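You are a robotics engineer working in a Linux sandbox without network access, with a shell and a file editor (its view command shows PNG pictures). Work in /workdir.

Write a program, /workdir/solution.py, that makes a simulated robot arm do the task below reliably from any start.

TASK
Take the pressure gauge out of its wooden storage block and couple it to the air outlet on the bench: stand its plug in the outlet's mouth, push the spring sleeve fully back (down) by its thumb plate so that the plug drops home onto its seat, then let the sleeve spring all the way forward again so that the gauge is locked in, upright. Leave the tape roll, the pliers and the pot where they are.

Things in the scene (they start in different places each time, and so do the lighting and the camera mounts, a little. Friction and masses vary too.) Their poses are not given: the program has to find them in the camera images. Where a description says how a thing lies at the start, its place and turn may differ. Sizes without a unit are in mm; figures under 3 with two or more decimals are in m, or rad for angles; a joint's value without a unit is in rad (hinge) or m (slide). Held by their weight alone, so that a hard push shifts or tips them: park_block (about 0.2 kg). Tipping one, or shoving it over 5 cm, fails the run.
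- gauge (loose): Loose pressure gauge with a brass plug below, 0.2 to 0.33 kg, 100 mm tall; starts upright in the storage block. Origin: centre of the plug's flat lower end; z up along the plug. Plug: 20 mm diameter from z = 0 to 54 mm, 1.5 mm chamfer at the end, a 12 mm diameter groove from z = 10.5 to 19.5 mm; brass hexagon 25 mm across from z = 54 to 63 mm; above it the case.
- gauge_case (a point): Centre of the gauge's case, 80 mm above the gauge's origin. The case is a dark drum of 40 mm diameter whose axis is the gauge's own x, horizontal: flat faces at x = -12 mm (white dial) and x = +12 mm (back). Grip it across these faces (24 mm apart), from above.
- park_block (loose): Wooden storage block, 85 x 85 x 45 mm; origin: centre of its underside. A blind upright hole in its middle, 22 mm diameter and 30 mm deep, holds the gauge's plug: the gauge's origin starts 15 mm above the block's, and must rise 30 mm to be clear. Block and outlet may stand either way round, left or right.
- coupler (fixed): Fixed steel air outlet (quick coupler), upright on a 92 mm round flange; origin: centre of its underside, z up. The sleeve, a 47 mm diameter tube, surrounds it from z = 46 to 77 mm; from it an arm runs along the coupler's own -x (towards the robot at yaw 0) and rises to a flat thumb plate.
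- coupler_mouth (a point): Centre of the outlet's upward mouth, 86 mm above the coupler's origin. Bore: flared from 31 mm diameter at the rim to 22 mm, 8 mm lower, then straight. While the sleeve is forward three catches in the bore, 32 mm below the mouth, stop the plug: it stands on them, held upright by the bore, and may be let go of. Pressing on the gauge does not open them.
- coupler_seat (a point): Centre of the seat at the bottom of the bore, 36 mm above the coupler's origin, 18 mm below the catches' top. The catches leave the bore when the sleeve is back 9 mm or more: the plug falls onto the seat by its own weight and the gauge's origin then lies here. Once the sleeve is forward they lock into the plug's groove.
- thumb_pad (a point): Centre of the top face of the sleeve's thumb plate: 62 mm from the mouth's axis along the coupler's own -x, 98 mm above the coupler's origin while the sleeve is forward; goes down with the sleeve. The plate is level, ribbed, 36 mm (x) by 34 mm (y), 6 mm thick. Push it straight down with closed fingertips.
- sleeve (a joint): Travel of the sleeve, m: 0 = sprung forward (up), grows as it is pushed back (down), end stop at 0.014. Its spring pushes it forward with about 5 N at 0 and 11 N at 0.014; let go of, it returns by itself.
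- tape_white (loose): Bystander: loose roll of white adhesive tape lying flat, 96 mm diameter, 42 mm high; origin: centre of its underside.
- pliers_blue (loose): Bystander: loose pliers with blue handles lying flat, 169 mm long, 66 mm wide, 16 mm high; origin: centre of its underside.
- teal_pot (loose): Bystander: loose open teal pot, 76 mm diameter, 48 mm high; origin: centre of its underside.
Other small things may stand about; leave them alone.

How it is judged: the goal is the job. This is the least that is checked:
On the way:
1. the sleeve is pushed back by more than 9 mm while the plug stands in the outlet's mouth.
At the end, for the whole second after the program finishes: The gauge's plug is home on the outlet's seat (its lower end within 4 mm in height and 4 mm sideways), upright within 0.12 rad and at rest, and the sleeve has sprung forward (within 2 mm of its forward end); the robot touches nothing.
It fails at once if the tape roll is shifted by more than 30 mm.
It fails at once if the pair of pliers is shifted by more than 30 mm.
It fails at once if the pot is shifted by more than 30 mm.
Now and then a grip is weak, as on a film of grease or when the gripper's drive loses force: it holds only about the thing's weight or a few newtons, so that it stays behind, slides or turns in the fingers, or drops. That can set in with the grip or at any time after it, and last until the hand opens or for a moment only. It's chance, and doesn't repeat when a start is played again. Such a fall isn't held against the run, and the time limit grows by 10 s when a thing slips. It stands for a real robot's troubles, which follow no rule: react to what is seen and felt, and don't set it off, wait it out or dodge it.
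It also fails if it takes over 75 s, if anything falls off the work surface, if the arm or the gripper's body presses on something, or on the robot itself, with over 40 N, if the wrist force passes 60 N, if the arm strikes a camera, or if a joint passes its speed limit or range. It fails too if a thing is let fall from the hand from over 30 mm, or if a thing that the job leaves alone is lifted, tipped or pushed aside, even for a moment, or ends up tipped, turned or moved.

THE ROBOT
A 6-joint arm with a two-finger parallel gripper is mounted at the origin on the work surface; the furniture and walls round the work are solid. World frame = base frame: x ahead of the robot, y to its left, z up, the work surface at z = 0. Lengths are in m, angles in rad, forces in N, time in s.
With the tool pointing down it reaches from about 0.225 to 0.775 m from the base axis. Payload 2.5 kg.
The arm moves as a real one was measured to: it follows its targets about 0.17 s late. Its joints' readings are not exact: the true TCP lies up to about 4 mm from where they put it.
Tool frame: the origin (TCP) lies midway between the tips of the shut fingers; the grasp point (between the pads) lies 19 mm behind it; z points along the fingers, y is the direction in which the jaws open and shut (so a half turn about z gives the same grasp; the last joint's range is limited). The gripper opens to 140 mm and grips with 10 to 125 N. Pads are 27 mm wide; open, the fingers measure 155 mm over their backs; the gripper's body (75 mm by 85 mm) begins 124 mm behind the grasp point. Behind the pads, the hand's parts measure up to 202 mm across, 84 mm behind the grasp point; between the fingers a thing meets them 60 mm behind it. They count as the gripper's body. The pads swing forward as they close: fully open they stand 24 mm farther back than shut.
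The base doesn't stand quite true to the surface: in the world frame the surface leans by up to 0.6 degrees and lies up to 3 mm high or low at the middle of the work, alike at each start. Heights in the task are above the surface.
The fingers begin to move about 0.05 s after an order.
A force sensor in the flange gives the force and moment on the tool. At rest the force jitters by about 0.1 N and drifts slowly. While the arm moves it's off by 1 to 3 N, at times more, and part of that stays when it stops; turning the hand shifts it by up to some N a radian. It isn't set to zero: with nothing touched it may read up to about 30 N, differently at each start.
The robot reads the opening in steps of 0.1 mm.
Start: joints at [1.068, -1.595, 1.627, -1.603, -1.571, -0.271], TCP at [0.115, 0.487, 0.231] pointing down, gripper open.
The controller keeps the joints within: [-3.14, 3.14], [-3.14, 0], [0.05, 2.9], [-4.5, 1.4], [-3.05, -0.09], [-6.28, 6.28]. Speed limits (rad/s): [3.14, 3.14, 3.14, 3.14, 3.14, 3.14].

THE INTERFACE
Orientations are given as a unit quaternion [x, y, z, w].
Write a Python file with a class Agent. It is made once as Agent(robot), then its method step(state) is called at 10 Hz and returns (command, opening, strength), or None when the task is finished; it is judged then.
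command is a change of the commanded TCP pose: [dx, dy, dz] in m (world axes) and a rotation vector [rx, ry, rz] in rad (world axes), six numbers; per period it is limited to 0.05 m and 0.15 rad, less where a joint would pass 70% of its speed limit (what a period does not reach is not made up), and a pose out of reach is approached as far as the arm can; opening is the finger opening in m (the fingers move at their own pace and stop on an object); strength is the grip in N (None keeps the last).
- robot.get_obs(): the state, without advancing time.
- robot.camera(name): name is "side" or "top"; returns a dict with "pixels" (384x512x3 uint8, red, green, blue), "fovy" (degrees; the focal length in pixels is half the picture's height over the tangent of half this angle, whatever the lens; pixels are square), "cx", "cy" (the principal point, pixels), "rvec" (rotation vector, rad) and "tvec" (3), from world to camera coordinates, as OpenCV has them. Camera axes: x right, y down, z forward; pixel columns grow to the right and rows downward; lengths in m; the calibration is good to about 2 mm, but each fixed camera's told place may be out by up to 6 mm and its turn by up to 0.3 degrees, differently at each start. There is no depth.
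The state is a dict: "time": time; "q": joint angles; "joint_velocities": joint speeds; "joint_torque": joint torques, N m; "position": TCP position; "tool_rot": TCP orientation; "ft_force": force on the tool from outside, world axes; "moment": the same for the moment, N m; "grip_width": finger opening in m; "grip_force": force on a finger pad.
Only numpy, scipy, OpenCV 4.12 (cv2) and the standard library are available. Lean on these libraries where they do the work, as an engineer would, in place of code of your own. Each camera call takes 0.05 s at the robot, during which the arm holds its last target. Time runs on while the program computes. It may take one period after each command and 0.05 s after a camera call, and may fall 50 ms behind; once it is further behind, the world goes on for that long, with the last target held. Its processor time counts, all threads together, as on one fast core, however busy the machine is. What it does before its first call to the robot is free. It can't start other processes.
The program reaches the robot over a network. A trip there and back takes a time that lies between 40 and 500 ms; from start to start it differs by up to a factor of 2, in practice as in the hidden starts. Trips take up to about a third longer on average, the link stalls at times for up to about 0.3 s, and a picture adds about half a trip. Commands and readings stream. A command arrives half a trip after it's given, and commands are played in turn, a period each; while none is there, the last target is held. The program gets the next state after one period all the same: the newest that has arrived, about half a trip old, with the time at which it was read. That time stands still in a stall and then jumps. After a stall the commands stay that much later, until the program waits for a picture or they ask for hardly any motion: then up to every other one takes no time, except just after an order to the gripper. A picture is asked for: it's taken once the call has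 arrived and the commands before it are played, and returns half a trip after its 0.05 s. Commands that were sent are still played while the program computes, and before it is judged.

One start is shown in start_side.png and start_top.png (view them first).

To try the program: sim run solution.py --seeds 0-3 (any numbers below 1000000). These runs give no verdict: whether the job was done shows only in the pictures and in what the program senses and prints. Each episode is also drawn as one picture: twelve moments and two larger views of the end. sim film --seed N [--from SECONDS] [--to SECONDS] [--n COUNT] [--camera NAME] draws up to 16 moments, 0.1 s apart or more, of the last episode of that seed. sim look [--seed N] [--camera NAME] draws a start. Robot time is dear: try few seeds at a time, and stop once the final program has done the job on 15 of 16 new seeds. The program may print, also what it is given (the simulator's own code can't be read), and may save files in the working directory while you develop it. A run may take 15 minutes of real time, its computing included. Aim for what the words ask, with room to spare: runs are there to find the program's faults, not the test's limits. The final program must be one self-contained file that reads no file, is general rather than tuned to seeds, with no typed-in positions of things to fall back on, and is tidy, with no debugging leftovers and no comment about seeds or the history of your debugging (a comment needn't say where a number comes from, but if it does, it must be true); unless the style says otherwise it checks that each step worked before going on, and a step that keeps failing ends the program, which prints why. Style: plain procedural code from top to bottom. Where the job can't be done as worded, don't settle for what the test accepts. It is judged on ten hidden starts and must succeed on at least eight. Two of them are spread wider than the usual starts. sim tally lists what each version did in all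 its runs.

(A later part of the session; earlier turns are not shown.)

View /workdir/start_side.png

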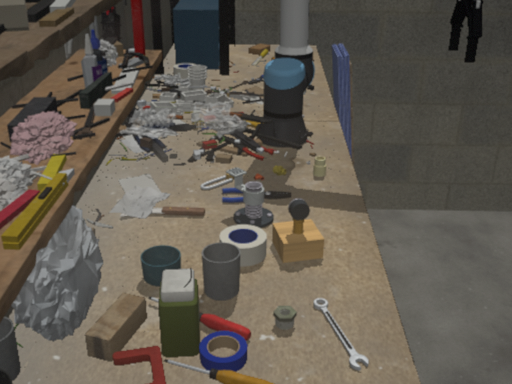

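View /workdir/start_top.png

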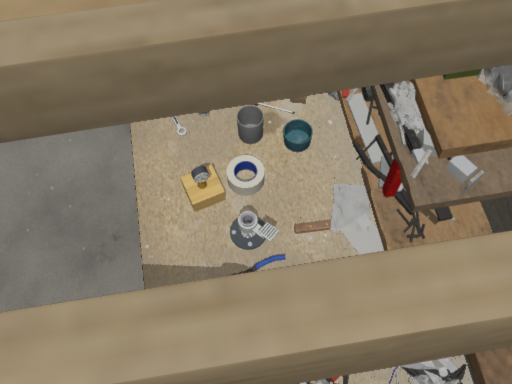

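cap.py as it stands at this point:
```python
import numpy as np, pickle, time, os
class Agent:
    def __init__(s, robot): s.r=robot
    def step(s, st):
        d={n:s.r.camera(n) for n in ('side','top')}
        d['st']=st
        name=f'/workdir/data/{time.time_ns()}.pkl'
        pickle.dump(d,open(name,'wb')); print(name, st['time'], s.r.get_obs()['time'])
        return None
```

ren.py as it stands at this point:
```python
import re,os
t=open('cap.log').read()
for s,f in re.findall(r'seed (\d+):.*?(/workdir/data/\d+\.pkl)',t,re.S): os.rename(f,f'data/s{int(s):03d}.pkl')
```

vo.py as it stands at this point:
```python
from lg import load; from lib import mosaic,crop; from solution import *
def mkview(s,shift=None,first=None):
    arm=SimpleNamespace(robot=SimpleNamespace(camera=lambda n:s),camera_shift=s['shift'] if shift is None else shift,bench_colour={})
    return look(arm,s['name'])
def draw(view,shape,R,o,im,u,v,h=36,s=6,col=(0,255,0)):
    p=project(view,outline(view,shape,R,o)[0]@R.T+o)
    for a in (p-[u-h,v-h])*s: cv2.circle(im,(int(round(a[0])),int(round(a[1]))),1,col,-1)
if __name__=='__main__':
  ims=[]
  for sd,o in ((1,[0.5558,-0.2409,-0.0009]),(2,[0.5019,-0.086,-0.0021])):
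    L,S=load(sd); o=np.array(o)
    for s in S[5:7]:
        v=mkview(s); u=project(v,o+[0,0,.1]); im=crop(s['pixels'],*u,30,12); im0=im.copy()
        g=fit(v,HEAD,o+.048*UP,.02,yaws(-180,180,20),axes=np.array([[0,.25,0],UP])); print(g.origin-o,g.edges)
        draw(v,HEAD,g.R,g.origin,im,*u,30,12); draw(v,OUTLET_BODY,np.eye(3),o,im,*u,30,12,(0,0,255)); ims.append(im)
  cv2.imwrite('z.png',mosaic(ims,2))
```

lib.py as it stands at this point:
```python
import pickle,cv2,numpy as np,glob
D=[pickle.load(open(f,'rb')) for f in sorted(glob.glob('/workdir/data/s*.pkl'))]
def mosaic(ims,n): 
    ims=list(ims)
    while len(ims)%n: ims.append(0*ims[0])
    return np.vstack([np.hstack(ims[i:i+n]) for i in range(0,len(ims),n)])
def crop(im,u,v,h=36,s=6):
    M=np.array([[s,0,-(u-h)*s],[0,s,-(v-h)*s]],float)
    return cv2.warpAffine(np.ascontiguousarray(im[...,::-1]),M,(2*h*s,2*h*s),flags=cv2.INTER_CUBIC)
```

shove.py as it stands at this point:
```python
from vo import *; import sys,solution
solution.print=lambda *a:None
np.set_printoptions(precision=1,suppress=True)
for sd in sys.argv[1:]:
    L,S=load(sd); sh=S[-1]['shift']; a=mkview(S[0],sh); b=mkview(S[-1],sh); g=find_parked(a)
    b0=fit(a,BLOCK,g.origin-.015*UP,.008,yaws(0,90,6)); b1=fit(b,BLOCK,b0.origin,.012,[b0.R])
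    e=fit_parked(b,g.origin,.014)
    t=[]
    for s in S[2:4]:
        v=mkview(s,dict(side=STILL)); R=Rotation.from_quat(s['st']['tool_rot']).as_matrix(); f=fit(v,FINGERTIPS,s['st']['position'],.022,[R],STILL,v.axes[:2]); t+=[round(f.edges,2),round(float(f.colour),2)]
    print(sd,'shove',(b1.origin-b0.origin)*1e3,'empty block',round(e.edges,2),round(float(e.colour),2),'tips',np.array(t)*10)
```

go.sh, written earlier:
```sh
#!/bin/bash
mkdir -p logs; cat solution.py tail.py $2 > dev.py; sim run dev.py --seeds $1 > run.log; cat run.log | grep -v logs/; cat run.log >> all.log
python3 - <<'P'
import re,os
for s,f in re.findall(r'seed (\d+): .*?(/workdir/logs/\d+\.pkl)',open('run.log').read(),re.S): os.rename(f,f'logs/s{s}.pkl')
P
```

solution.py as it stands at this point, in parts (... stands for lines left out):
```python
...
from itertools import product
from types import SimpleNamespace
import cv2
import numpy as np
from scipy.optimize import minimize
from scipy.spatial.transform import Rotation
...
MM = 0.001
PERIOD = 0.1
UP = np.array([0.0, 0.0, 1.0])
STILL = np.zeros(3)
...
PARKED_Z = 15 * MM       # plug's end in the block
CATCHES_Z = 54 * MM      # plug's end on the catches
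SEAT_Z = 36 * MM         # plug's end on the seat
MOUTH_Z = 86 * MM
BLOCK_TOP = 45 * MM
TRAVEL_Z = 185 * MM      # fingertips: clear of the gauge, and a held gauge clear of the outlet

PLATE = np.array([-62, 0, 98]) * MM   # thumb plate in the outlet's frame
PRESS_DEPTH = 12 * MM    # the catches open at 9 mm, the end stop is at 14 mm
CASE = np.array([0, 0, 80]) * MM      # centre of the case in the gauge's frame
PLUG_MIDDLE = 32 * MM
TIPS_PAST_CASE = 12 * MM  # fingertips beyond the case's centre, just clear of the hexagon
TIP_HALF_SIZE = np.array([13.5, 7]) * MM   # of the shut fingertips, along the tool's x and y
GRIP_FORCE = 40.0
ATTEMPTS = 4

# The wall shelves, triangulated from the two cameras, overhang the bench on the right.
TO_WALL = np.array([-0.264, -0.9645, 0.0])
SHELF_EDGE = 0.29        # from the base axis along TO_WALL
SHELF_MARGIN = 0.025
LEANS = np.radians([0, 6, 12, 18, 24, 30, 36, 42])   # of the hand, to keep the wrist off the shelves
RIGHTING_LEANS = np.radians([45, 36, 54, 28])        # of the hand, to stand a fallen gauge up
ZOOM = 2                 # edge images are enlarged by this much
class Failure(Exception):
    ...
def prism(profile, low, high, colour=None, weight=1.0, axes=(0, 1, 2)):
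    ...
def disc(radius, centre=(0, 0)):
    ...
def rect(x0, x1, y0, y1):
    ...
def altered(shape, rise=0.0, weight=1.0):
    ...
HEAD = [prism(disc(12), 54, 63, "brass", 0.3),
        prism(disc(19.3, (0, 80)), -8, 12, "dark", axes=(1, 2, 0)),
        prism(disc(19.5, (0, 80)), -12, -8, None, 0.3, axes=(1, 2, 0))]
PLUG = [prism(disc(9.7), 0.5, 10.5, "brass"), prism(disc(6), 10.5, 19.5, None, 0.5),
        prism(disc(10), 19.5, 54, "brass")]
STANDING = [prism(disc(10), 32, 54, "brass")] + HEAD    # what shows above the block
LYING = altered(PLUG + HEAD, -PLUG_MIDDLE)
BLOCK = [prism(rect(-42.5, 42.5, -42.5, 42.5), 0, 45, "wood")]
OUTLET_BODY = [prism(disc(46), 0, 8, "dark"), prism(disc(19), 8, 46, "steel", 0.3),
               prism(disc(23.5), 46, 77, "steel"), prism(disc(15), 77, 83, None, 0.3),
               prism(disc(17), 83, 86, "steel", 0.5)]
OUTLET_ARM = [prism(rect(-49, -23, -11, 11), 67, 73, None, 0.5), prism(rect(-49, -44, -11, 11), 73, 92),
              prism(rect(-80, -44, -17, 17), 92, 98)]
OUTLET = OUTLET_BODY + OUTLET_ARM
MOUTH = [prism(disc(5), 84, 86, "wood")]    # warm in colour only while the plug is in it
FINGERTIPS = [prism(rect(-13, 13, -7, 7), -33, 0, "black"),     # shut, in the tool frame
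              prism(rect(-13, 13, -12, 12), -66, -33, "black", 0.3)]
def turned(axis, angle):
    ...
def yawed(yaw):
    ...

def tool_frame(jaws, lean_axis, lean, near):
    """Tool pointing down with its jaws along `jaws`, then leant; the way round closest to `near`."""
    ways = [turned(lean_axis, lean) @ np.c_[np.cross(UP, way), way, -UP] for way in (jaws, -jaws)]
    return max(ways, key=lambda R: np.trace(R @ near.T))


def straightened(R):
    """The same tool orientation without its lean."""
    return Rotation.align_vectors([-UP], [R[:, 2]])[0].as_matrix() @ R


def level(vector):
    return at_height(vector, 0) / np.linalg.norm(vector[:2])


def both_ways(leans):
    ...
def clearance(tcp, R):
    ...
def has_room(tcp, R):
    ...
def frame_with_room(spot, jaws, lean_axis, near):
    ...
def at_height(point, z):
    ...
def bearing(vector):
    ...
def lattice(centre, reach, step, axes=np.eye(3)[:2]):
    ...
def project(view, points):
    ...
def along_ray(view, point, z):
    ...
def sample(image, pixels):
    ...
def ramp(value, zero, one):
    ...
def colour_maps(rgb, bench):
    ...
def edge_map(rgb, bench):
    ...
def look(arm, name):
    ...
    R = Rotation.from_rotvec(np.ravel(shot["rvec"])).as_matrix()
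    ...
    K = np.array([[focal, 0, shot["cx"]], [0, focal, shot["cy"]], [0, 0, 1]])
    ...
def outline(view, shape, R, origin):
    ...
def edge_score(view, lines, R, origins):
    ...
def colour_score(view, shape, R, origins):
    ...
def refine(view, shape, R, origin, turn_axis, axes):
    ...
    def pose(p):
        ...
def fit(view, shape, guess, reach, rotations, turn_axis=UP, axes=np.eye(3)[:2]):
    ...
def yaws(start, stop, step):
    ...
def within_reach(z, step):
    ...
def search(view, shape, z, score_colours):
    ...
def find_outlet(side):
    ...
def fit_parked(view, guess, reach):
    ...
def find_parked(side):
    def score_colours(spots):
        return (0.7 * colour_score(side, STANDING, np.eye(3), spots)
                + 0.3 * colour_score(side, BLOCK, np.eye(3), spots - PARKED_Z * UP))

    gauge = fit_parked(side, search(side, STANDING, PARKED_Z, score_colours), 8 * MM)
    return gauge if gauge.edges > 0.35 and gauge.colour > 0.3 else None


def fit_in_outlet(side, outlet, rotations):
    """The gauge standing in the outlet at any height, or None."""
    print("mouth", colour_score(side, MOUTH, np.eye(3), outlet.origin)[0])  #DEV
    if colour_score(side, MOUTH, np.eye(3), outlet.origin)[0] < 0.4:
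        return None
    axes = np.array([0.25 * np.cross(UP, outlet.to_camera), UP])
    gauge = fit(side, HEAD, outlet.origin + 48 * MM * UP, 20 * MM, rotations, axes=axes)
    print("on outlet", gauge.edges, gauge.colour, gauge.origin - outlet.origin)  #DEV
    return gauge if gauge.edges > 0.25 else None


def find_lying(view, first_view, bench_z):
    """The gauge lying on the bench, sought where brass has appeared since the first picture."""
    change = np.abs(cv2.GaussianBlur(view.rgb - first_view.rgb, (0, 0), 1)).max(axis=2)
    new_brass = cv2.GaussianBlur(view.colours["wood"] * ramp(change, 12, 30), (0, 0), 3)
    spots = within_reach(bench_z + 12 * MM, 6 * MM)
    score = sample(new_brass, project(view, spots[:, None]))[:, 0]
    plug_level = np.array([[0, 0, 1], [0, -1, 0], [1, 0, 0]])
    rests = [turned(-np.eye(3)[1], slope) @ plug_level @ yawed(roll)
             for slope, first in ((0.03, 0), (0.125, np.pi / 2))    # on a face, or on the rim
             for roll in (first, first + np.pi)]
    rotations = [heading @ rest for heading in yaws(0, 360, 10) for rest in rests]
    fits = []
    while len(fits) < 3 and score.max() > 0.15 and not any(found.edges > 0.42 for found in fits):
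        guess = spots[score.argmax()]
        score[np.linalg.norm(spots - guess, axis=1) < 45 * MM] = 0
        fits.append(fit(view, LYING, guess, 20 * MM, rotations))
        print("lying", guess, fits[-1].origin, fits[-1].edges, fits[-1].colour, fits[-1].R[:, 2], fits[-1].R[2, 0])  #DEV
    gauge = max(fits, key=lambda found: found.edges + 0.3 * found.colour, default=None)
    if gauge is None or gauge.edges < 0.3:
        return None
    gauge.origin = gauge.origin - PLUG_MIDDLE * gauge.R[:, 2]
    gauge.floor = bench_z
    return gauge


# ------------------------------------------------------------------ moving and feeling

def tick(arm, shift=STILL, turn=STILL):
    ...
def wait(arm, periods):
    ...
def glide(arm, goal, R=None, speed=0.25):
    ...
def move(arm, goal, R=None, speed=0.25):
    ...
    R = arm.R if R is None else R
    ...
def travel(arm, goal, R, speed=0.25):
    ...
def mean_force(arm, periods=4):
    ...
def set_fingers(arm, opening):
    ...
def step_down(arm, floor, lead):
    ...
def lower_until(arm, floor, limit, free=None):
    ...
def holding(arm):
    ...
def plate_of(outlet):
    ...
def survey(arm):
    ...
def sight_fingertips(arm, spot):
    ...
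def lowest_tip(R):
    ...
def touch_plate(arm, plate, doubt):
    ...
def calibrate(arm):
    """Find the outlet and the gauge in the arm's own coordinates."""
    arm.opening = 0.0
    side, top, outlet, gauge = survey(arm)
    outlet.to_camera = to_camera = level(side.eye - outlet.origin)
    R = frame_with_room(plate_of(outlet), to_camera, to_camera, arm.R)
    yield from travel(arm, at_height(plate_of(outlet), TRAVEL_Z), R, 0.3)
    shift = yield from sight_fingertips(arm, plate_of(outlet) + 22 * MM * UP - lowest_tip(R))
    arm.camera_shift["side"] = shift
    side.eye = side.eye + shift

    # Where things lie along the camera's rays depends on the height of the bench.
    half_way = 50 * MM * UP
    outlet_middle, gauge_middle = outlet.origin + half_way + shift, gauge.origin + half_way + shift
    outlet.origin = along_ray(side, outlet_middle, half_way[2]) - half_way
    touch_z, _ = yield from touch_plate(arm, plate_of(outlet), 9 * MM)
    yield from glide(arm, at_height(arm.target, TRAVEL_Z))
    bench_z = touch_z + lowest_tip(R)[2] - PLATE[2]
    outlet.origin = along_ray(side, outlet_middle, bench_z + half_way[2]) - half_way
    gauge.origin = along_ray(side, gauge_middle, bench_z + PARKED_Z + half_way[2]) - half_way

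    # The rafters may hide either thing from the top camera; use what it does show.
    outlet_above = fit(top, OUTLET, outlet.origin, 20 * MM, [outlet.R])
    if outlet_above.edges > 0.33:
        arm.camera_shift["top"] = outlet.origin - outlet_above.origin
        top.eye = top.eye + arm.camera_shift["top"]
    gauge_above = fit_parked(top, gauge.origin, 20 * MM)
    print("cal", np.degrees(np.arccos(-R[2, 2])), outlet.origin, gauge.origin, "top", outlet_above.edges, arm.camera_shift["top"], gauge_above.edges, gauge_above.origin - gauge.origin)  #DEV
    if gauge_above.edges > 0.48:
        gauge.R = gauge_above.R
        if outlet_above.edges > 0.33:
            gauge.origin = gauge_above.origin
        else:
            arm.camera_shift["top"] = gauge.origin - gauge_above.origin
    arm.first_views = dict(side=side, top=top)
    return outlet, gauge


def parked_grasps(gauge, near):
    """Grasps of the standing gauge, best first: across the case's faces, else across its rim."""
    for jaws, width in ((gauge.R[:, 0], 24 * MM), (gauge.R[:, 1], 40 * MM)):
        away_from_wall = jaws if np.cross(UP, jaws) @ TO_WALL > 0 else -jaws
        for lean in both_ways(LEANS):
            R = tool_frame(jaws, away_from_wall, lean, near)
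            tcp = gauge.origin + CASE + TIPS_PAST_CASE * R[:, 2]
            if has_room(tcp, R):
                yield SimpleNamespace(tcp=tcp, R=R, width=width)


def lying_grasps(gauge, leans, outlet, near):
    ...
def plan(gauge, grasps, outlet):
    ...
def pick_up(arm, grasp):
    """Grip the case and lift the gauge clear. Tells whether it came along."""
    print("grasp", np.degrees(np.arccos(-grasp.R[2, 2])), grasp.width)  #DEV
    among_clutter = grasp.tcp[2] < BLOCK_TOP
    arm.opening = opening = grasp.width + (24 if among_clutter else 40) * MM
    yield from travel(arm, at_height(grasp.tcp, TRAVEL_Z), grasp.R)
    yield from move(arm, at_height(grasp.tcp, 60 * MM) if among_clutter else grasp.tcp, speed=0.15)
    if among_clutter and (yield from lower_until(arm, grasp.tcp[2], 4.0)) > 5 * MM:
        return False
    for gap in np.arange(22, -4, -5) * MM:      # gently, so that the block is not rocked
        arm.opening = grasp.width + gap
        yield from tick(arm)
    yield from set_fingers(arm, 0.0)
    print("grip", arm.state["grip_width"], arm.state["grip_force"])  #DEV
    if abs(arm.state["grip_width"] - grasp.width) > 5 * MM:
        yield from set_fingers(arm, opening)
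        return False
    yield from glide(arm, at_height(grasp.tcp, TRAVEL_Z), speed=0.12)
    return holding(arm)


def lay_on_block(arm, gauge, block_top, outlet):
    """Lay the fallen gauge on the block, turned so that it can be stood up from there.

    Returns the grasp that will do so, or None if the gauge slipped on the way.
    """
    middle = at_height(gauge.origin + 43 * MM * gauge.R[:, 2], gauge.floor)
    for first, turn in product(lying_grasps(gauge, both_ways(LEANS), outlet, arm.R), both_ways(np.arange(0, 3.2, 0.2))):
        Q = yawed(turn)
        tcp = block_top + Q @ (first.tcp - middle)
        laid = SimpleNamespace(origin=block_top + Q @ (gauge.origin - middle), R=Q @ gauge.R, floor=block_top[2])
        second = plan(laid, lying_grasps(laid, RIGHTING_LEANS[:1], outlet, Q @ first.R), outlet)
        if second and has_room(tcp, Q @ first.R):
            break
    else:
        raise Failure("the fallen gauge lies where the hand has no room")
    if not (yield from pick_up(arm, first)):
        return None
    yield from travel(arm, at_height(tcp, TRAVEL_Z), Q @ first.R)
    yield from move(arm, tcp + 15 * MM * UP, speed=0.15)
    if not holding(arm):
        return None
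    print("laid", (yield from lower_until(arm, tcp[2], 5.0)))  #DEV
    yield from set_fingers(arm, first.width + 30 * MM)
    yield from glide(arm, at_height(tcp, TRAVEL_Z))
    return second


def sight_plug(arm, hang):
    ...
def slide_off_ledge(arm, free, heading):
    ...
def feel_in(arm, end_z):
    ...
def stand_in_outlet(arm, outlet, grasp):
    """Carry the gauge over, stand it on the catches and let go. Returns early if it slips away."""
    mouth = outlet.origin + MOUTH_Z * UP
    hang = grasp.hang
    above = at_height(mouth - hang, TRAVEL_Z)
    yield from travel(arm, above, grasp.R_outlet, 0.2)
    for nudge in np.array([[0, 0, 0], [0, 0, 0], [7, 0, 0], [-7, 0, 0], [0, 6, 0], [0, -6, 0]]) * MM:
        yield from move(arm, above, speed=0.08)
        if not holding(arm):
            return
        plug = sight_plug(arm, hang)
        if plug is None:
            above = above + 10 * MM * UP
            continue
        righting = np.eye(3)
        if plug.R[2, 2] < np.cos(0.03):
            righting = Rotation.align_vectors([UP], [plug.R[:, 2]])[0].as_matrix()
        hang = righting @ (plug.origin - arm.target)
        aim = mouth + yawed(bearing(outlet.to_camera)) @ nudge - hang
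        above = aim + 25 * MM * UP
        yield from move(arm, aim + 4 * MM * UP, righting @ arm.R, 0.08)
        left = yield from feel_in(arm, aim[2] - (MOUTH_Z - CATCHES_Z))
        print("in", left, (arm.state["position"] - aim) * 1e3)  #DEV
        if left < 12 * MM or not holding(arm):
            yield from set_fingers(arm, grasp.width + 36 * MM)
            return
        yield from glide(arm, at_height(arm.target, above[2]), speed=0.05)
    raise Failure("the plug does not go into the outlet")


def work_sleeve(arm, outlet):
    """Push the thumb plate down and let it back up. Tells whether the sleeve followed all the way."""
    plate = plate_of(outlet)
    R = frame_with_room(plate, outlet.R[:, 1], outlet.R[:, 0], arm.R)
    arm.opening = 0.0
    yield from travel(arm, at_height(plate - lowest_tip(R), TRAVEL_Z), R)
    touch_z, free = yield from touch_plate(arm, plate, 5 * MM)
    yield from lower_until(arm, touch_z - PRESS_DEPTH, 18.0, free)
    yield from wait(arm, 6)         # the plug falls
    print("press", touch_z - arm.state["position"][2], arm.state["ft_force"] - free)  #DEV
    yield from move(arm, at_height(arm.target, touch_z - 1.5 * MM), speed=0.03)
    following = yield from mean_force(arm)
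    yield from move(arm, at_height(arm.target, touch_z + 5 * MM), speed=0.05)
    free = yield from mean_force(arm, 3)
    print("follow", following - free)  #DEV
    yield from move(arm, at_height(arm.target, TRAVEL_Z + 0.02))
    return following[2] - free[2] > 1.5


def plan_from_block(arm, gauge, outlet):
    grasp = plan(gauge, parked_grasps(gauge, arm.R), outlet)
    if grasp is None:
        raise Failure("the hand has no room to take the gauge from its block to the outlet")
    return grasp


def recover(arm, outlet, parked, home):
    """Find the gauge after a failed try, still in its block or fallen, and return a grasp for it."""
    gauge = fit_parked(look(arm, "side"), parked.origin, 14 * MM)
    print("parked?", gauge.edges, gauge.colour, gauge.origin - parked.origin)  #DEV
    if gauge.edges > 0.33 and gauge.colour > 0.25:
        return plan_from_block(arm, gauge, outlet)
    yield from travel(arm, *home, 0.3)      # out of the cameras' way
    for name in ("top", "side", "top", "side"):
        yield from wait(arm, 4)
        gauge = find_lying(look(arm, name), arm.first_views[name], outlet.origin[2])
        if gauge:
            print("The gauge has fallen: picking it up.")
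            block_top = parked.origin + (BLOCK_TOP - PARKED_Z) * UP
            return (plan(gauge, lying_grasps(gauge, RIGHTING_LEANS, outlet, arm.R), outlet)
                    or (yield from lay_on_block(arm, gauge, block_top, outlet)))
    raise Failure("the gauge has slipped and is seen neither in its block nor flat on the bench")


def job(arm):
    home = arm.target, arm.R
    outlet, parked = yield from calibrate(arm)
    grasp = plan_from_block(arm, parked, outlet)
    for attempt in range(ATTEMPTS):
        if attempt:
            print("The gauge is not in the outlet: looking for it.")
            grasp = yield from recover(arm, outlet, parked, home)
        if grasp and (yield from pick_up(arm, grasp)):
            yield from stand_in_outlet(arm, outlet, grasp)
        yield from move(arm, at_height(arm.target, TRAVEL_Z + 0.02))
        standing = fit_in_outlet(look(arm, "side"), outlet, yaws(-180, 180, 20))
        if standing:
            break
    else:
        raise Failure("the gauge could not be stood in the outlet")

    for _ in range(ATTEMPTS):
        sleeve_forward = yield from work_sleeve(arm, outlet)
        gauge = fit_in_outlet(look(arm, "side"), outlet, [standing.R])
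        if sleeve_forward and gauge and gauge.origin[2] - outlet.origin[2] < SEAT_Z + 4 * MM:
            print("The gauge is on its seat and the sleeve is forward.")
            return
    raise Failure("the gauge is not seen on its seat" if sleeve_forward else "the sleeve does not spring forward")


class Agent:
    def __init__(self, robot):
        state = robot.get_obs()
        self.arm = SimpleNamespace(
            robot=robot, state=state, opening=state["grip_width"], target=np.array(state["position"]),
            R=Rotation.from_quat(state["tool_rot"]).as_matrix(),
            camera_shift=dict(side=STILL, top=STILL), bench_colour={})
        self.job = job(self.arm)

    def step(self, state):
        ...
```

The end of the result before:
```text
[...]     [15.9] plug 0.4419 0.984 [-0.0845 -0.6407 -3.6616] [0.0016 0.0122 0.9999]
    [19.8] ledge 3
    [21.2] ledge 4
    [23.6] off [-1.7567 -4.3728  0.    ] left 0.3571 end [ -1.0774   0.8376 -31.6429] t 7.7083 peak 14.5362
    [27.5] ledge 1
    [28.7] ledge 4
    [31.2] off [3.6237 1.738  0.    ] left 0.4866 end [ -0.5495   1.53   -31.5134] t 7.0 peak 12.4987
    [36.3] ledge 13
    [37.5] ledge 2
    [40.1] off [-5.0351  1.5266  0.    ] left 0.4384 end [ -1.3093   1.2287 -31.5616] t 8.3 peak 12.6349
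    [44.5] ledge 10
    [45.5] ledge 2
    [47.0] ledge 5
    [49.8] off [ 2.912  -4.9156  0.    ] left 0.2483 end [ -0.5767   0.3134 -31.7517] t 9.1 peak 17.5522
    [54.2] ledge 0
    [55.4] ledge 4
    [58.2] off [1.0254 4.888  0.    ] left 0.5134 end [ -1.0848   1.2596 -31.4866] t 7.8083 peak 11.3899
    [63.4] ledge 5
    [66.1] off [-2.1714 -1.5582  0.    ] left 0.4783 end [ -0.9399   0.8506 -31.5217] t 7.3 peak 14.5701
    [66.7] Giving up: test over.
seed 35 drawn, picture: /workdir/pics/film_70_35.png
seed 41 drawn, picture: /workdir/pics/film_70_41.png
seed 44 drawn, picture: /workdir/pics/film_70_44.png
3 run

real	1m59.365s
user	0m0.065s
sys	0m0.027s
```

```bash
cd /workdir; python3 - <<'E'
s=open('solution.py').read()
def rep(a,b):
    global s
    assert a in s,a
    s=s.replace(a,b)
rep("return gauge if gauge.edges > 0.35 and gauge.colour > 0.3 else None","return gauge if gauge.edges > 0.33 and gauge.colour > 0.15 else None")
rep("if gauge.edges > 0.33 and gauge.colour > 0.25:","if gauge.edges > 0.33 and gauge.colour > 0.15:")
rep("outlet.origin + 48 * MM * UP, 20 * MM, rotations","outlet.origin + CATCHES_Z * UP, 26 * MM, rotations")
rep('''    if abs(arm.state["grip_width"] - grasp.width) > 5 * MM:''','''    if abs(arm.state["grip_width"] - grasp.width) > 5 * MM or arm.state["grip_force"] < GRIP_FORCE / 2:''')
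rep('''        righting = np.eye(3)
        if plug.R[2, 2] < np.cos(0.03):
            righting = Rotation.align_vectors([UP], [plug.R[:, 2]])[0].as_matrix()
''','''        righting = shortest_turn(plug.R[:, 2], UP)
        if plug.R[2, 2] > np.cos(0.03) or clearance(arm.target, righting @ arm.R) < 0:
            righting = np.eye(3)
''')
rep('''def straightened(R):
    """The same tool orientation without its lean."""
    return Rotation.align_vectors([-UP], [R[:, 2]])[0].as_matrix() @ R
''','''def shortest_turn(start, end):
    return Rotation.align_vectors([end], [start])[0].as_matrix()


def straightened(R):
    """The same tool orientation without its lean."""
    return shortest_turn(R[:, 2], -UP) @ R
''')
rep("def find_lying(view, first_view, bench_z):\n    \"\"\"The gauge lying on the bench, sought","def find_lying(view, first_view, bench_z, block_top):\n    \"\"\"The gauge lying on the bench or on its block, sought")
rep('''    gauge.origin = gauge.origin - PLUG_MIDDLE * gauge.R[:, 2]
    gauge.floor = bench_z
''','''    gauge.floor = bench_z
    raised = along_ray(view, gauge.origin, block_top[2] + 12 * MM)
    if np.linalg.norm((raised + (BALANCE - PLUG_MIDDLE) * gauge.R[:, 2] - block_top)[:2]) < 42 * MM:
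        gauge.origin, gauge.floor = raised, block_top[2]
    gauge.origin = gauge.origin - PLUG_MIDDLE * gauge.R[:, 2]
''')
rep("PLUG_MIDDLE = 32 * MM\n","PLUG_MIDDLE = 32 * MM    # along the gauge\nBALANCE = 43 * MM        # along the gauge, roughly its centre of weight\n")
rep("gauge.origin + 43 * MM * gauge.R[:, 2]","gauge.origin + BALANCE * gauge.R[:, 2]")
rep('''            block_top = parked.origin + (BLOCK_TOP - PARKED_Z) * UP
''','')
rep('''    yield from travel(arm, *home, 0.3)  ''','''    block_top = parked.origin + (BLOCK_TOP - PARKED_Z) * UP
    yield from travel(arm, *home, 0.3)  ''')
rep("arm.first_views[name], outlet.origin[2])","arm.first_views[name], outlet.origin[2], block_top)")
rep("nor flat on the bench","nor lying flat")
s=s.replace("plan_from_block","plan_standing").replace("to take the gauge from its block to the outlet","to take the gauge to the outlet").replace("parked_grasps","standing_grasps")
a=s.index("def job("); b=s.index("class Agent")
s=s[:a]+'''def job(arm):
    home = arm.target, arm.R
    outlet, parked = yield from calibrate(arm)

    standing = parked
    for _ in range(ATTEMPTS):
        if standing:
            grasp = plan_standing(arm, standing, outlet)
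        else:
            print("The gauge is not in the outlet: looking for it.")
            grasp = yield from recover(arm, outlet, parked, home)
        if grasp and (yield from pick_up(arm, grasp)):
            yield from stand_in_outlet(arm, outlet, grasp)
        yield from move(arm, at_height(arm.target, TRAVEL_Z + 20 * MM))
        standing = fit_in_outlet(look(arm, "side"), outlet, yaws(-180, 180, 20))
        if standing and standing.origin[2] - outlet.origin[2] < CATCHES_Z + 10 * MM:
            break
    else:
        raise Failure("the gauge could not be stood on the outlet's catches")

    for _ in range(ATTEMPTS):
        sleeve_forward = yield from work_sleeve(arm, outlet)
        gauge = fit_in_outlet(look(arm, "side"), outlet, [standing.R])
        if sleeve_forward and gauge and gauge.origin[2] - outlet.origin[2] < SEAT_Z + 4 * MM:
            print("The gauge is on its seat and the sleeve is forward.")
            return
    raise Failure("the gauge is not seen on its seat" if sleeve_forward else "the sleeve does not spring forward")


'''+s[b:]
rep("TRAVEL_Z + 0.02","TRAVEL_Z + 20 * MM")
rep('''    print("laid", (yield from lower_until(arm, tcp[2], 5.0)))  #DEV
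''','''    if (yield from lower_until(arm, tcp[2], 5.0)) > 12 * MM:
        raise Failure("the block's top is not free to lay the gauge on")
''')
rep("camera_shift=dict(side=STILL, top=STILL), bench_colour={})","camera_shift=dict(side=STILL, top=STILL), bench_colour={}, first_views={})")
open('solution.py','w').write(s)
E
cp solution.py solution_dev.py
sim run cap.py --seeds 100-139 > cap.log; python3 ren.py
cat > t5.py <<'E'
from vo import *; from lib import D; import solution
solution.print=lambda *a:None
Z=dict(side=STILL,top=STILL); R0=Rotation.from_quat([.7841,.6206,0,0]).as_matrix(); lean=lambda R:round(np.degrees(np.arccos(-R[2,2]))); ims=[]
for i,d in enumerate(D[40:]):
    v=mkview(dict(d['side'],name='side'),Z); w=mkview(dict(d['top'],name='top'),Z); o=find_outlet(v); g=find_parked(v)
    if not(o and g): print(i,'FAIL',o,g); ims.append(crop(d['side']['pixels'],275,225,140,1)); continue
    o2=fit(w,OUTLET,o.origin,.03,[o.R]); g2=fit_parked(w,g.origin,.03); o.to_camera=level(v.eye-o.origin)
    R=frame_with_room(plate_of(o),o.to_camera,o.to_camera,R0); p=plan(g,standing_grasps(g,R),o); R2=frame_with_room(plate_of(o),o.R[:,1],o.R[:,0],R)
    Y=lambda f:round(np.degrees(bearing(f.R[:,0])))
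    print(100+i,o.origin[:2].round(2),g.origin[:2].round(2),f'o {o.edges:.2f} {o.colour:.2f} {Y(o)}/{Y(o2)} {o2.edges:.2f} g {g.edges:.2f} {g.colour:.2f} {(Y(g)+90)%180-90}/{Y(g2)} {g2.edges:.2f}',np.round(((g2.origin-g.origin)-(o2.origin-o.origin))[:2]*1e3),lean(R),p and (lean(p.R),p.width),lean(R2), f'mouth {colour_score(v,MOUTH,np.eye(3),o.origin)[0]:.2f}')
    im=crop(d['side']['pixels'],275,225,140,1); 
    for sh,f in((OUTLET_ARM,o),(STANDING,g)):
        for a in (project(v,outline(v,sh,f.R,f.origin)[0]@f.R.T+f.origin)-[135,85]).round().astype(int): im[a[1],a[0]]=(0,255,0)
    ims.append(im)
cv2.imwrite('z.png',mosaic([m[55:215] for m in ims],6))
E
OMP_NUM_THREADS=1 python3 t5.py
```

View /workdir/z.png

```text
100 [ 0.66 -0.07] [ 0.65 -0.23] o 0.51 0.87 -26/-27 0.50 g 0.56 0.70 9/9 0.59 [-0.  0.] 0 (0, 0.024) 0 mouth 0.00
101 [ 0.54 -0.3 ] [ 0.58 -0.04] o 0.31 0.85 -16/-14 0.53 g 0.65 0.84 -6/-6 0.64 [-3.  2.] 6 (6, 0.024) 6 mouth 0.00
102 [ 0.64 -0.13] [ 0.55 -0.31] o 0.50 0.89 -12/-12 0.53 g 0.55 0.61 45/44 0.58 [-1. -1.] 0 (12, 0.024) 0 mouth 0.00
103 [ 0.55 -0.21] [ 0.4  -0.21] o 0.36 0.81 22/20 0.50 g 0.60 0.46 -10/-10 0.64 [1. 1.] 0 (0, 0.024) 0 mouth 0.00
104 [ 0.54 -0.05] [ 0.6  -0.19] o 0.49 0.97 -22/-19 0.23 g 0.56 0.76 39/38 0.61 [0. 2.] 0 (0, 0.024) 0 mouth 0.00
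105 [ 0.5  -0.04] [ 0.54 -0.29] o 0.44 0.79 3/6 0.25 g 0.57 0.84 -8/-11 0.58 [-1. -0.] 0 (6, 0.024) 0 mouth 0.00
106 [ 0.55 -0.29] [ 0.66 -0.09] o 0.35 0.71 -6/-3 0.22 g 0.60 0.79 47/46 0.63 [-2.  2.] 6 (6, 0.024) 6 mouth 0.00
107 [ 0.6  -0.09] [ 0.57 -0.22] o 0.43 0.89 17/13 0.54 g 0.52 0.85 -6/-7 0.63 [-2. -1.] 0 (0, 0.024) 0 mouth 0.00
108 [ 0.54 -0.13] [ 0.58 -0.32] o 0.36 0.89 -9/-5 0.23 g 0.60 0.81 -10/-10 0.63 [-3.  1.] 0 (12, 0.024) 0 mouth 0.00
109 [ 0.55 -0.26] [ 0.44 -0.03] o 0.38 0.96 -9/-9 0.30 g 0.57 0.78 1/10 0.05 [10.  3.] 0 (0, 0.024) 0 mouth 0.00
110 [ 0.55 -0.36] [ 0.5  -0.19] o 0.38 0.89 0/-2 0.52 g 0.51 0.87 -18/-22 0.63 [-6.  1.] 24 (18, 0.024) 24 mouth 0.00
111 [ 0.59 -0.08] [ 0.53 -0.29] o 0.41 0.76 12/8 0.54 g 0.54 0.84 -3/-2 0.60 [-4.  1.] 0 (6, 0.024) 0 mouth 0.00
112 [ 0.59 -0.12] [ 0.53 -0.27] o 0.39 0.96 -29/-28 0.56 g 0.54 0.78 33/32 0.63 [-3.  0.] 0 (6, 0.024) 0 mouth 0.00
113 [ 0.59 -0.08] [ 0.65 -0.22] o 0.40 0.93 8/7 0.44 g 0.63 0.70 -34/153 0.20 [-19.   6.] 0 (0, 0.024) 0 mouth 0.00
114 [ 0.42 -0.22] [ 0.43 -0.06] o 0.44 0.93 13/11 0.56 g 0.57 0.79 34/32 0.66 [-1. -2.] 0 (0, 0.024) 0 mouth 0.00
115 [ 0.56 -0.36] [ 0.65 -0.14] o 0.37 0.93 21/18 0.48 g 0.48 0.63 -10/-8 0.60 [-1.  1.] 24 (18, 0.024) 24 mouth 0.00
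116 [ 0.59 -0.06] [ 0.51 -0.18] o 0.42 0.95 31/25 0.52 g 0.49 0.79 54/51 0.59 [-4.  1.] 0 (0, 0.024) 0 mouth 0.00
117 [ 0.62 -0.21] [ 0.61 -0.34] o 0.45 0.90 -7/-7 0.44 g 0.50 0.78 -63/64 0.09 [-19.   5.] 0 (18, 0.024) 0 mouth 0.00
118 [ 0.53 -0.25] [ 0.61 -0.1 ] o 0.42 0.92 -17/-16 0.53 g 0.58 0.77 36/33 0.62 [-2.  0.] 0 (0, 0.024) 0 mouth 0.00
119 [ 0.63 -0.28] [ 0.61 -0.06] o 0.36 0.82 -22/-21 0.53 g 0.63 0.83 -15/-16 0.63 [-3.  2.] 0 (0, 0.024) 0 mouth 0.00
120 [ 0.58 -0.05] [ 0.62 -0.34] o 0.32 0.77 12/8 0.55 g 0.58 0.71 -30/-31 0.59 [ 0. -3.] 0 (12, 0.024) 0 mouth 0.00
121 [ 0.65 -0.21] [ 0.53 -0.36] o 0.43 0.97 6/4 0.51 g 0.63 0.69 9/9 0.55 [-6.  0.] 0 (18, 0.024) 0 mouth 0.00
122 [ 0.57 -0.03] [ 0.63 -0.22] o 0.36 0.80 -16/-18 0.06 g 0.57 0.82 5/5 0.58 [-23.  29.] 0 (0, 0.024) 0 mouth 0.00
123 [ 0.6  -0.33] [ 0.6  -0.17] o 0.38 0.89 -19/-18 0.56 g 0.56 0.74 25/24 0.56 [-5. -0.] 12 (12, 0.024) 12 mouth 0.00
124 [ 0.61 -0.28] [ 0.67 -0.13] o 0.33 0.91 15/14 0.48 g 0.56 0.76 55/54 0.59 [ 1. -1.] 6 (6, 0.024) 6 mouth 0.00
125 [ 0.49 -0.1 ] [ 0.62 -0.21] o 0.47 0.90 -18/-19 0.53 g 0.56 0.71 12/13 0.56 [ 2. -0.] 0 (0, 0.024) 0 mouth 0.00
126 [ 0.55 -0.11] [ 0.59 -0.37] o 0.39 0.95 31/26 0.51 g 0.55 0.73 -32/-33 0.63 [ 2. -2.] 0 (24, 0.024) 0 mouth 0.00
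127 [ 0.52 -0.03] [ 0.53 -0.35] o 0.44 0.91 25/23 0.55 g 0.62 0.71 22/21 0.64 [2. 1.] 0 (18, 0.024) 0 mouth 0.00
128 [ 0.57 -0.25] [ 0.49 -0.12] o 0.43 0.90 -5/-5 0.53 g 0.57 0.78 33/31 0.59 [-5.  2.] 0 (0, 0.024) 0 mouth 0.00
129 [ 0.64 -0.21] [ 0.45 -0.12] o 0.45 0.90 27/23 0.47 g 0.44 0.73 -50/-47 0.63 [-4.  0.] 0 (0, 0.024) 0 mouth 0.00
130 [ 0.47 -0.21] [ 0.47 -0.01] o 0.45 0.89 -5/-5 0.54 g 0.57 0.78 14/13 0.64 [-4. -1.] 0 (0, 0.024) 0 mouth 0.00
131 [ 0.59 -0.02] [ 0.59 -0.36] o 0.52 0.90 -20/-20 0.52 g 0.50 0.83 17/19 0.63 [1. 1.] 0 (24, 0.024) 0 mouth 0.00
132 [ 0.55 -0.23] [ 0.48 -0.07] o 0.31 0.90 12/22 0.53 g 0.56 0.81 -9/-9 0.62 [-1. -2.] 0 (0, 0.024) 0 mouth 0.00
133 [ 0.52 -0.11] [ 0.52 -0.38] o 0.44 0.87 5/5 0.54 g 0.56 0.86 -2/0 0.58 [-0. -0.] 0 (24, 0.024) 0 mouth 0.00
134 [ 0.59 -0.36] [ 0.57 -0.08] o 0.35 0.94 16/16 0.50 g 0.62 0.81 -11/-10 0.63 [ 0. -2.] 24 (18, 0.024) 24 mouth 0.00
135 [ 0.63 -0.14] [ 0.51 -0.24] o 0.44 0.93 34/27 0.48 g 0.56 0.85 -16/-18 0.59 [-4.  0.] 0 (0, 0.024) 0 mouth 0.00
136 [ 0.49 -0.08] [ 0.58 -0.26] o 0.49 0.84 -7/-7 0.53 g 0.47 0.83 -29/-29 0.59 [1. 0.] 0 (0, 0.024) 0 mouth 0.00
137 [ 0.58 -0.21] [ 0.42 -0.21] o 0.43 0.86 8/7 0.55 g 0.55 0.30 0/-30 0.18 [22. 18.] 0 (0, 0.024) 0 mouth 0.00
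138 [ 0.49 -0.09] [ 0.57 -0.22] o 0.41 0.97 30/25 0.54 g 0.51 0.73 -39/-39 0.59 [-0. -1.] 0 (0, 0.024) 0 mouth 0.00
139 [ 0.64 -0.19] [ 0.55 -0.28] o 0.48 0.88 -25/-24 0.55 g 0.57 0.78 -57/-54 0.62 [-2. -1.] 0 (6, 0.024) 0 mouth 0.00
```

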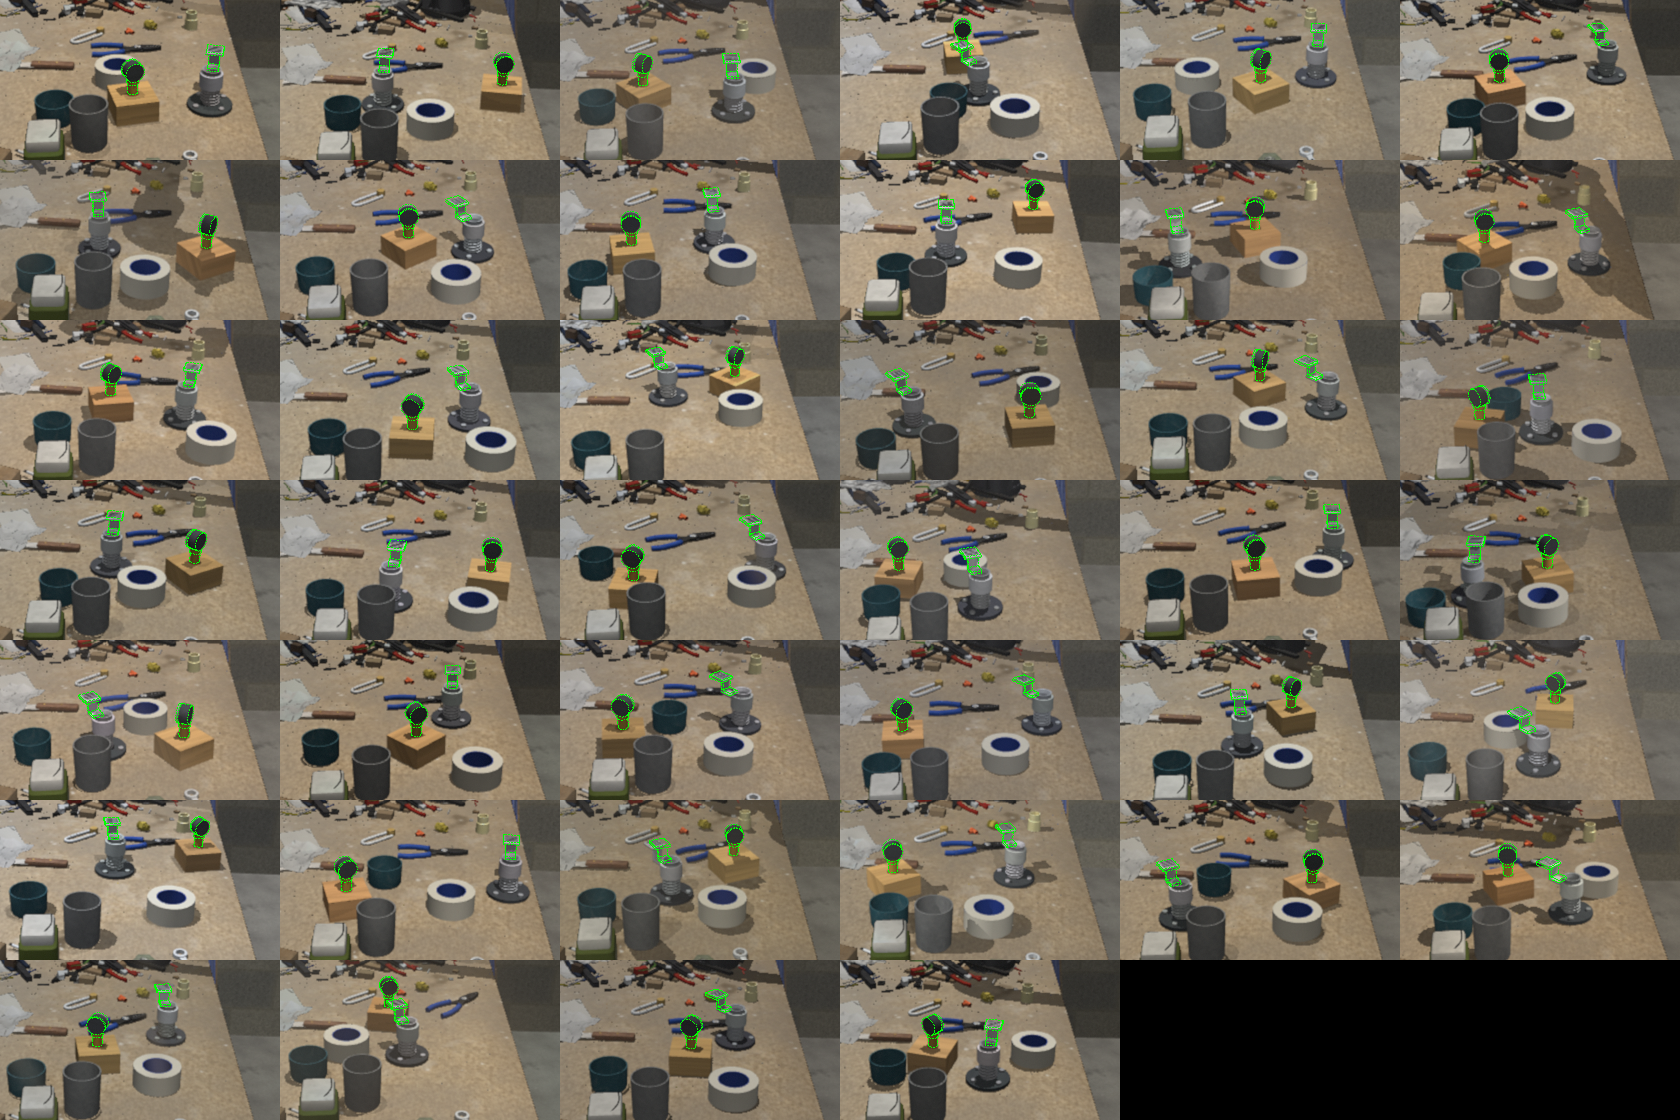

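```bash
cd /workdir; python3 - <<'E'
s=open('solution.py').read()
s=s.replace('''        top.eye = top.eye + arm.camera_shift["top"]
''','''        top.eye = top.eye + arm.camera_shift["top"]
    if outlet_above.edges > 0.45:
        outlet.R = outlet_above.R
''')
open('solution.py','w').write(s)
E
time ./go.sh 137,103,117,11 | grep -v 'mouth\|follow'; python3 shove.py 137 103 117 11
```

```text
seed 137: ran (33.01 s, 0.48 s of it while the program computed)
  peaks (forces smoothed over 0.04 s; joint_speed as a share of its limit): {'wrist_N': 8.72, 'joint_speed': 0.41}
  printed:
    [4.7] tips 0.471 0.9938 [7.3222 2.4192]
    [5.7] tips 0.5278 0.9956 [7.5188 1.5134]
    [8.6] touch -0.0006 -0.0014 3
    [9.1] cal 0.0 [ 0.5809 -0.2029 -0.0007] [ 0.4234 -0.2072  0.0143] top 0.5475 [ 0.0101 -0.0002  0.    ] 0.1504 [0.0202 0.016  0.    ]
    [9.1] grasp 0.0 0.024
    [11.7] grip 0.0228 38.7177
    [14.0] plug 0.3442 0.9779 [ 0.4239  1.5698 -1.9606] [-0.0091 -0.0336  0.9994]
    [20.5] in 0.0005 [ -0.404    0.1839 -31.4647]
    [21.9] on outlet 0.5084 0.5751 [-0.     -0.      0.0526]
    [26.2] touch 0.0007 -0.0002 3
    [28.2] press 0.0114 [-2.8696  2.1845  8.5006]
    [31.2] on outlet 0.5532 0.4065 [-0.     -0.0001  0.0341]
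    [31.2] The gauge is on its seat and the sleeve is forward.
seed 103: ran (35.66 s, 0.42 s of it while the program computed)
  peaks (forces smoothed over 0.04 s; joint_speed as a share of its limit): {'wrist_N': 8.64, 'joint_speed': 0.43}
  printed:
    [4.7] tips 0.4683 0.9989 [3.2601 9.2833]
    [6.0] tips 0.4717 0.9981 [ 3.102 10.057]
    [9.3] touch -0.0003 -0.001 3
    [9.8] cal 0.0 [ 0.5672 -0.2133 -0.0003] [ 0.4195 -0.2149  0.0147] top 0.5037 [ 0.005  -0.0085  0.    ] 0.6401 [-0.0018  0.0011  0.    ]
    [9.8] grasp 0.0 0.024
    [12.5] grip 0.0226 38.8444
    [14.9] plug 0.4016 0.9624 [-0.1593 -0.6529 -2.8203] [-0.0011 -0.0046  1.    ]
    [22.4] in 0.0005 [ -0.6755   0.3642 -31.5235]
    [23.9] on outlet 0.524 0.5575 [-0.0002 -0.001   0.0541]
    [28.3] touch 0.0004 -0.0005 3
    [30.6] press 0.0114 [-2.3271  1.5966  8.7217]
    [33.9] on outlet 0.4625 0.4586 [-0.0001 -0.0005  0.0361]
    [33.9] The gauge is on its seat and the sleeve is forward.
seed 117: ran (35.83 s, 0.55 s of it while the program computed)
  peaks (forces smoothed over 0.04 s; joint_speed as a share of its limit): {'wrist_N': 8.73, 'joint_speed': 0.38}
  printed:
    [4.9] tips 0.6272 0.9851 [-1.4457 -2.2148]
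    [6.0] tips 0.5303 0.9872 [-1.5692 -1.663 ]
    [9.0] touch -0.0002 -0.0007 3
    [9.5] cal 0.0 [ 0.6203 -0.212  -0.0002] [ 0.6077 -0.3372  0.0148] top 0.4441 [0.0048 0.0013 0.    ] 0.0943 [-0.0183  0.006   0.    ]
    [9.5] grasp 18.0 0.024
    [12.8] grip 0.0227 39.464
    [15.3] plug 0.4582 0.984 [-0.1905 -0.6881 -1.2689] [-0.0021 -0.0075  1.    ]
    [22.4] in 0.0006 [ -0.4352   0.2591 -31.4214]
    [23.9] on outlet 0.4172 0.807 [0.0001 0.0003 0.0504]
    [28.7] touch 0.0007 -0.0002 3
    [30.9] press 0.0114 [-2.5531  1.9258  7.6764]
    [34.1] on outlet 0.4462 0.772 [-0.     -0.0001  0.0317]
    [34.1] The gauge is on its seat and the sleeve is forward.
seed 11: ran (34.66 s, 0.47 s of it while the program computed)
  peaks (forces smoothed over 0.04 s; joint_speed as a share of its limit): {'wrist_N': 9.03, 'joint_speed': 0.4}
  printed:
    [4.5] tips 0.6256 0.851 [7.5182 0.377 ]
    [5.5] tips 0.6369 0.838 [7.4896 0.6281]
    [8.5] touch -0.0006 -0.0012 3
    [9.0] cal 0.0 [ 0.6122 -0.1439 -0.0006] [ 0.4239 -0.1789  0.0144] top 0.5446 [0.0077 0.0044 0.    ] 0.0668 [-0.0176 -0.0184  0.    ]
    [9.0] grasp 0.0 0.024
    [11.8] grip 0.0228 38.7416
    [14.4] plug 0.4578 0.8755 [ 0.3946  1.2176 -1.5158] [0.0074 0.0227 0.9997]
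    [18.5] ledge 1
    [21.7] in 0.0013 [  1.9115  -1.2072 -30.7462]
    [23.1] on outlet 0.5504 0.4716 [-0.0002 -0.0005  0.0528]
    [27.7] touch 0.0001 -0.0006 3
    [29.8] press 0.0114 [-2.4543  1.3464  9.1316]
    [33.0] on outlet 0.5469 0.46 [-0.0001 -0.0004  0.0342]
    [33.0] The gauge is on its seat and the sleeve is forward.
seed 11 drawn, picture: /workdir/pics/film_114_11.png
seed 103 drawn, picture: /workdir/pics/film_114_103.png
seed 117 drawn, picture: /workdir/pics/film_114_117.png
seed 137 drawn, picture: /workdir/pics/film_114_137.png
4 run
137 shove [0.6 0.4 0. ] empty block 0.21 0.17 tips [ 4.7 10.   5.3 10. ]
103 shove [ 0.8 -0.2  0. ] empty block 0.2 0.0 tips [ 4.7 10.   4.7 10. ]
117 shove [ 0.5 -0.4  0. ] empty block 0.29 0.5 tips [6.2 9.9 5.3 9.9]
11 shove [0.1 0.2 0. ] empty block 0.13 0.18 tips [6.2 8.9 6.3 8.8]

real	1m25.589s
user	0m0.069s
sys	0m0.030s
```

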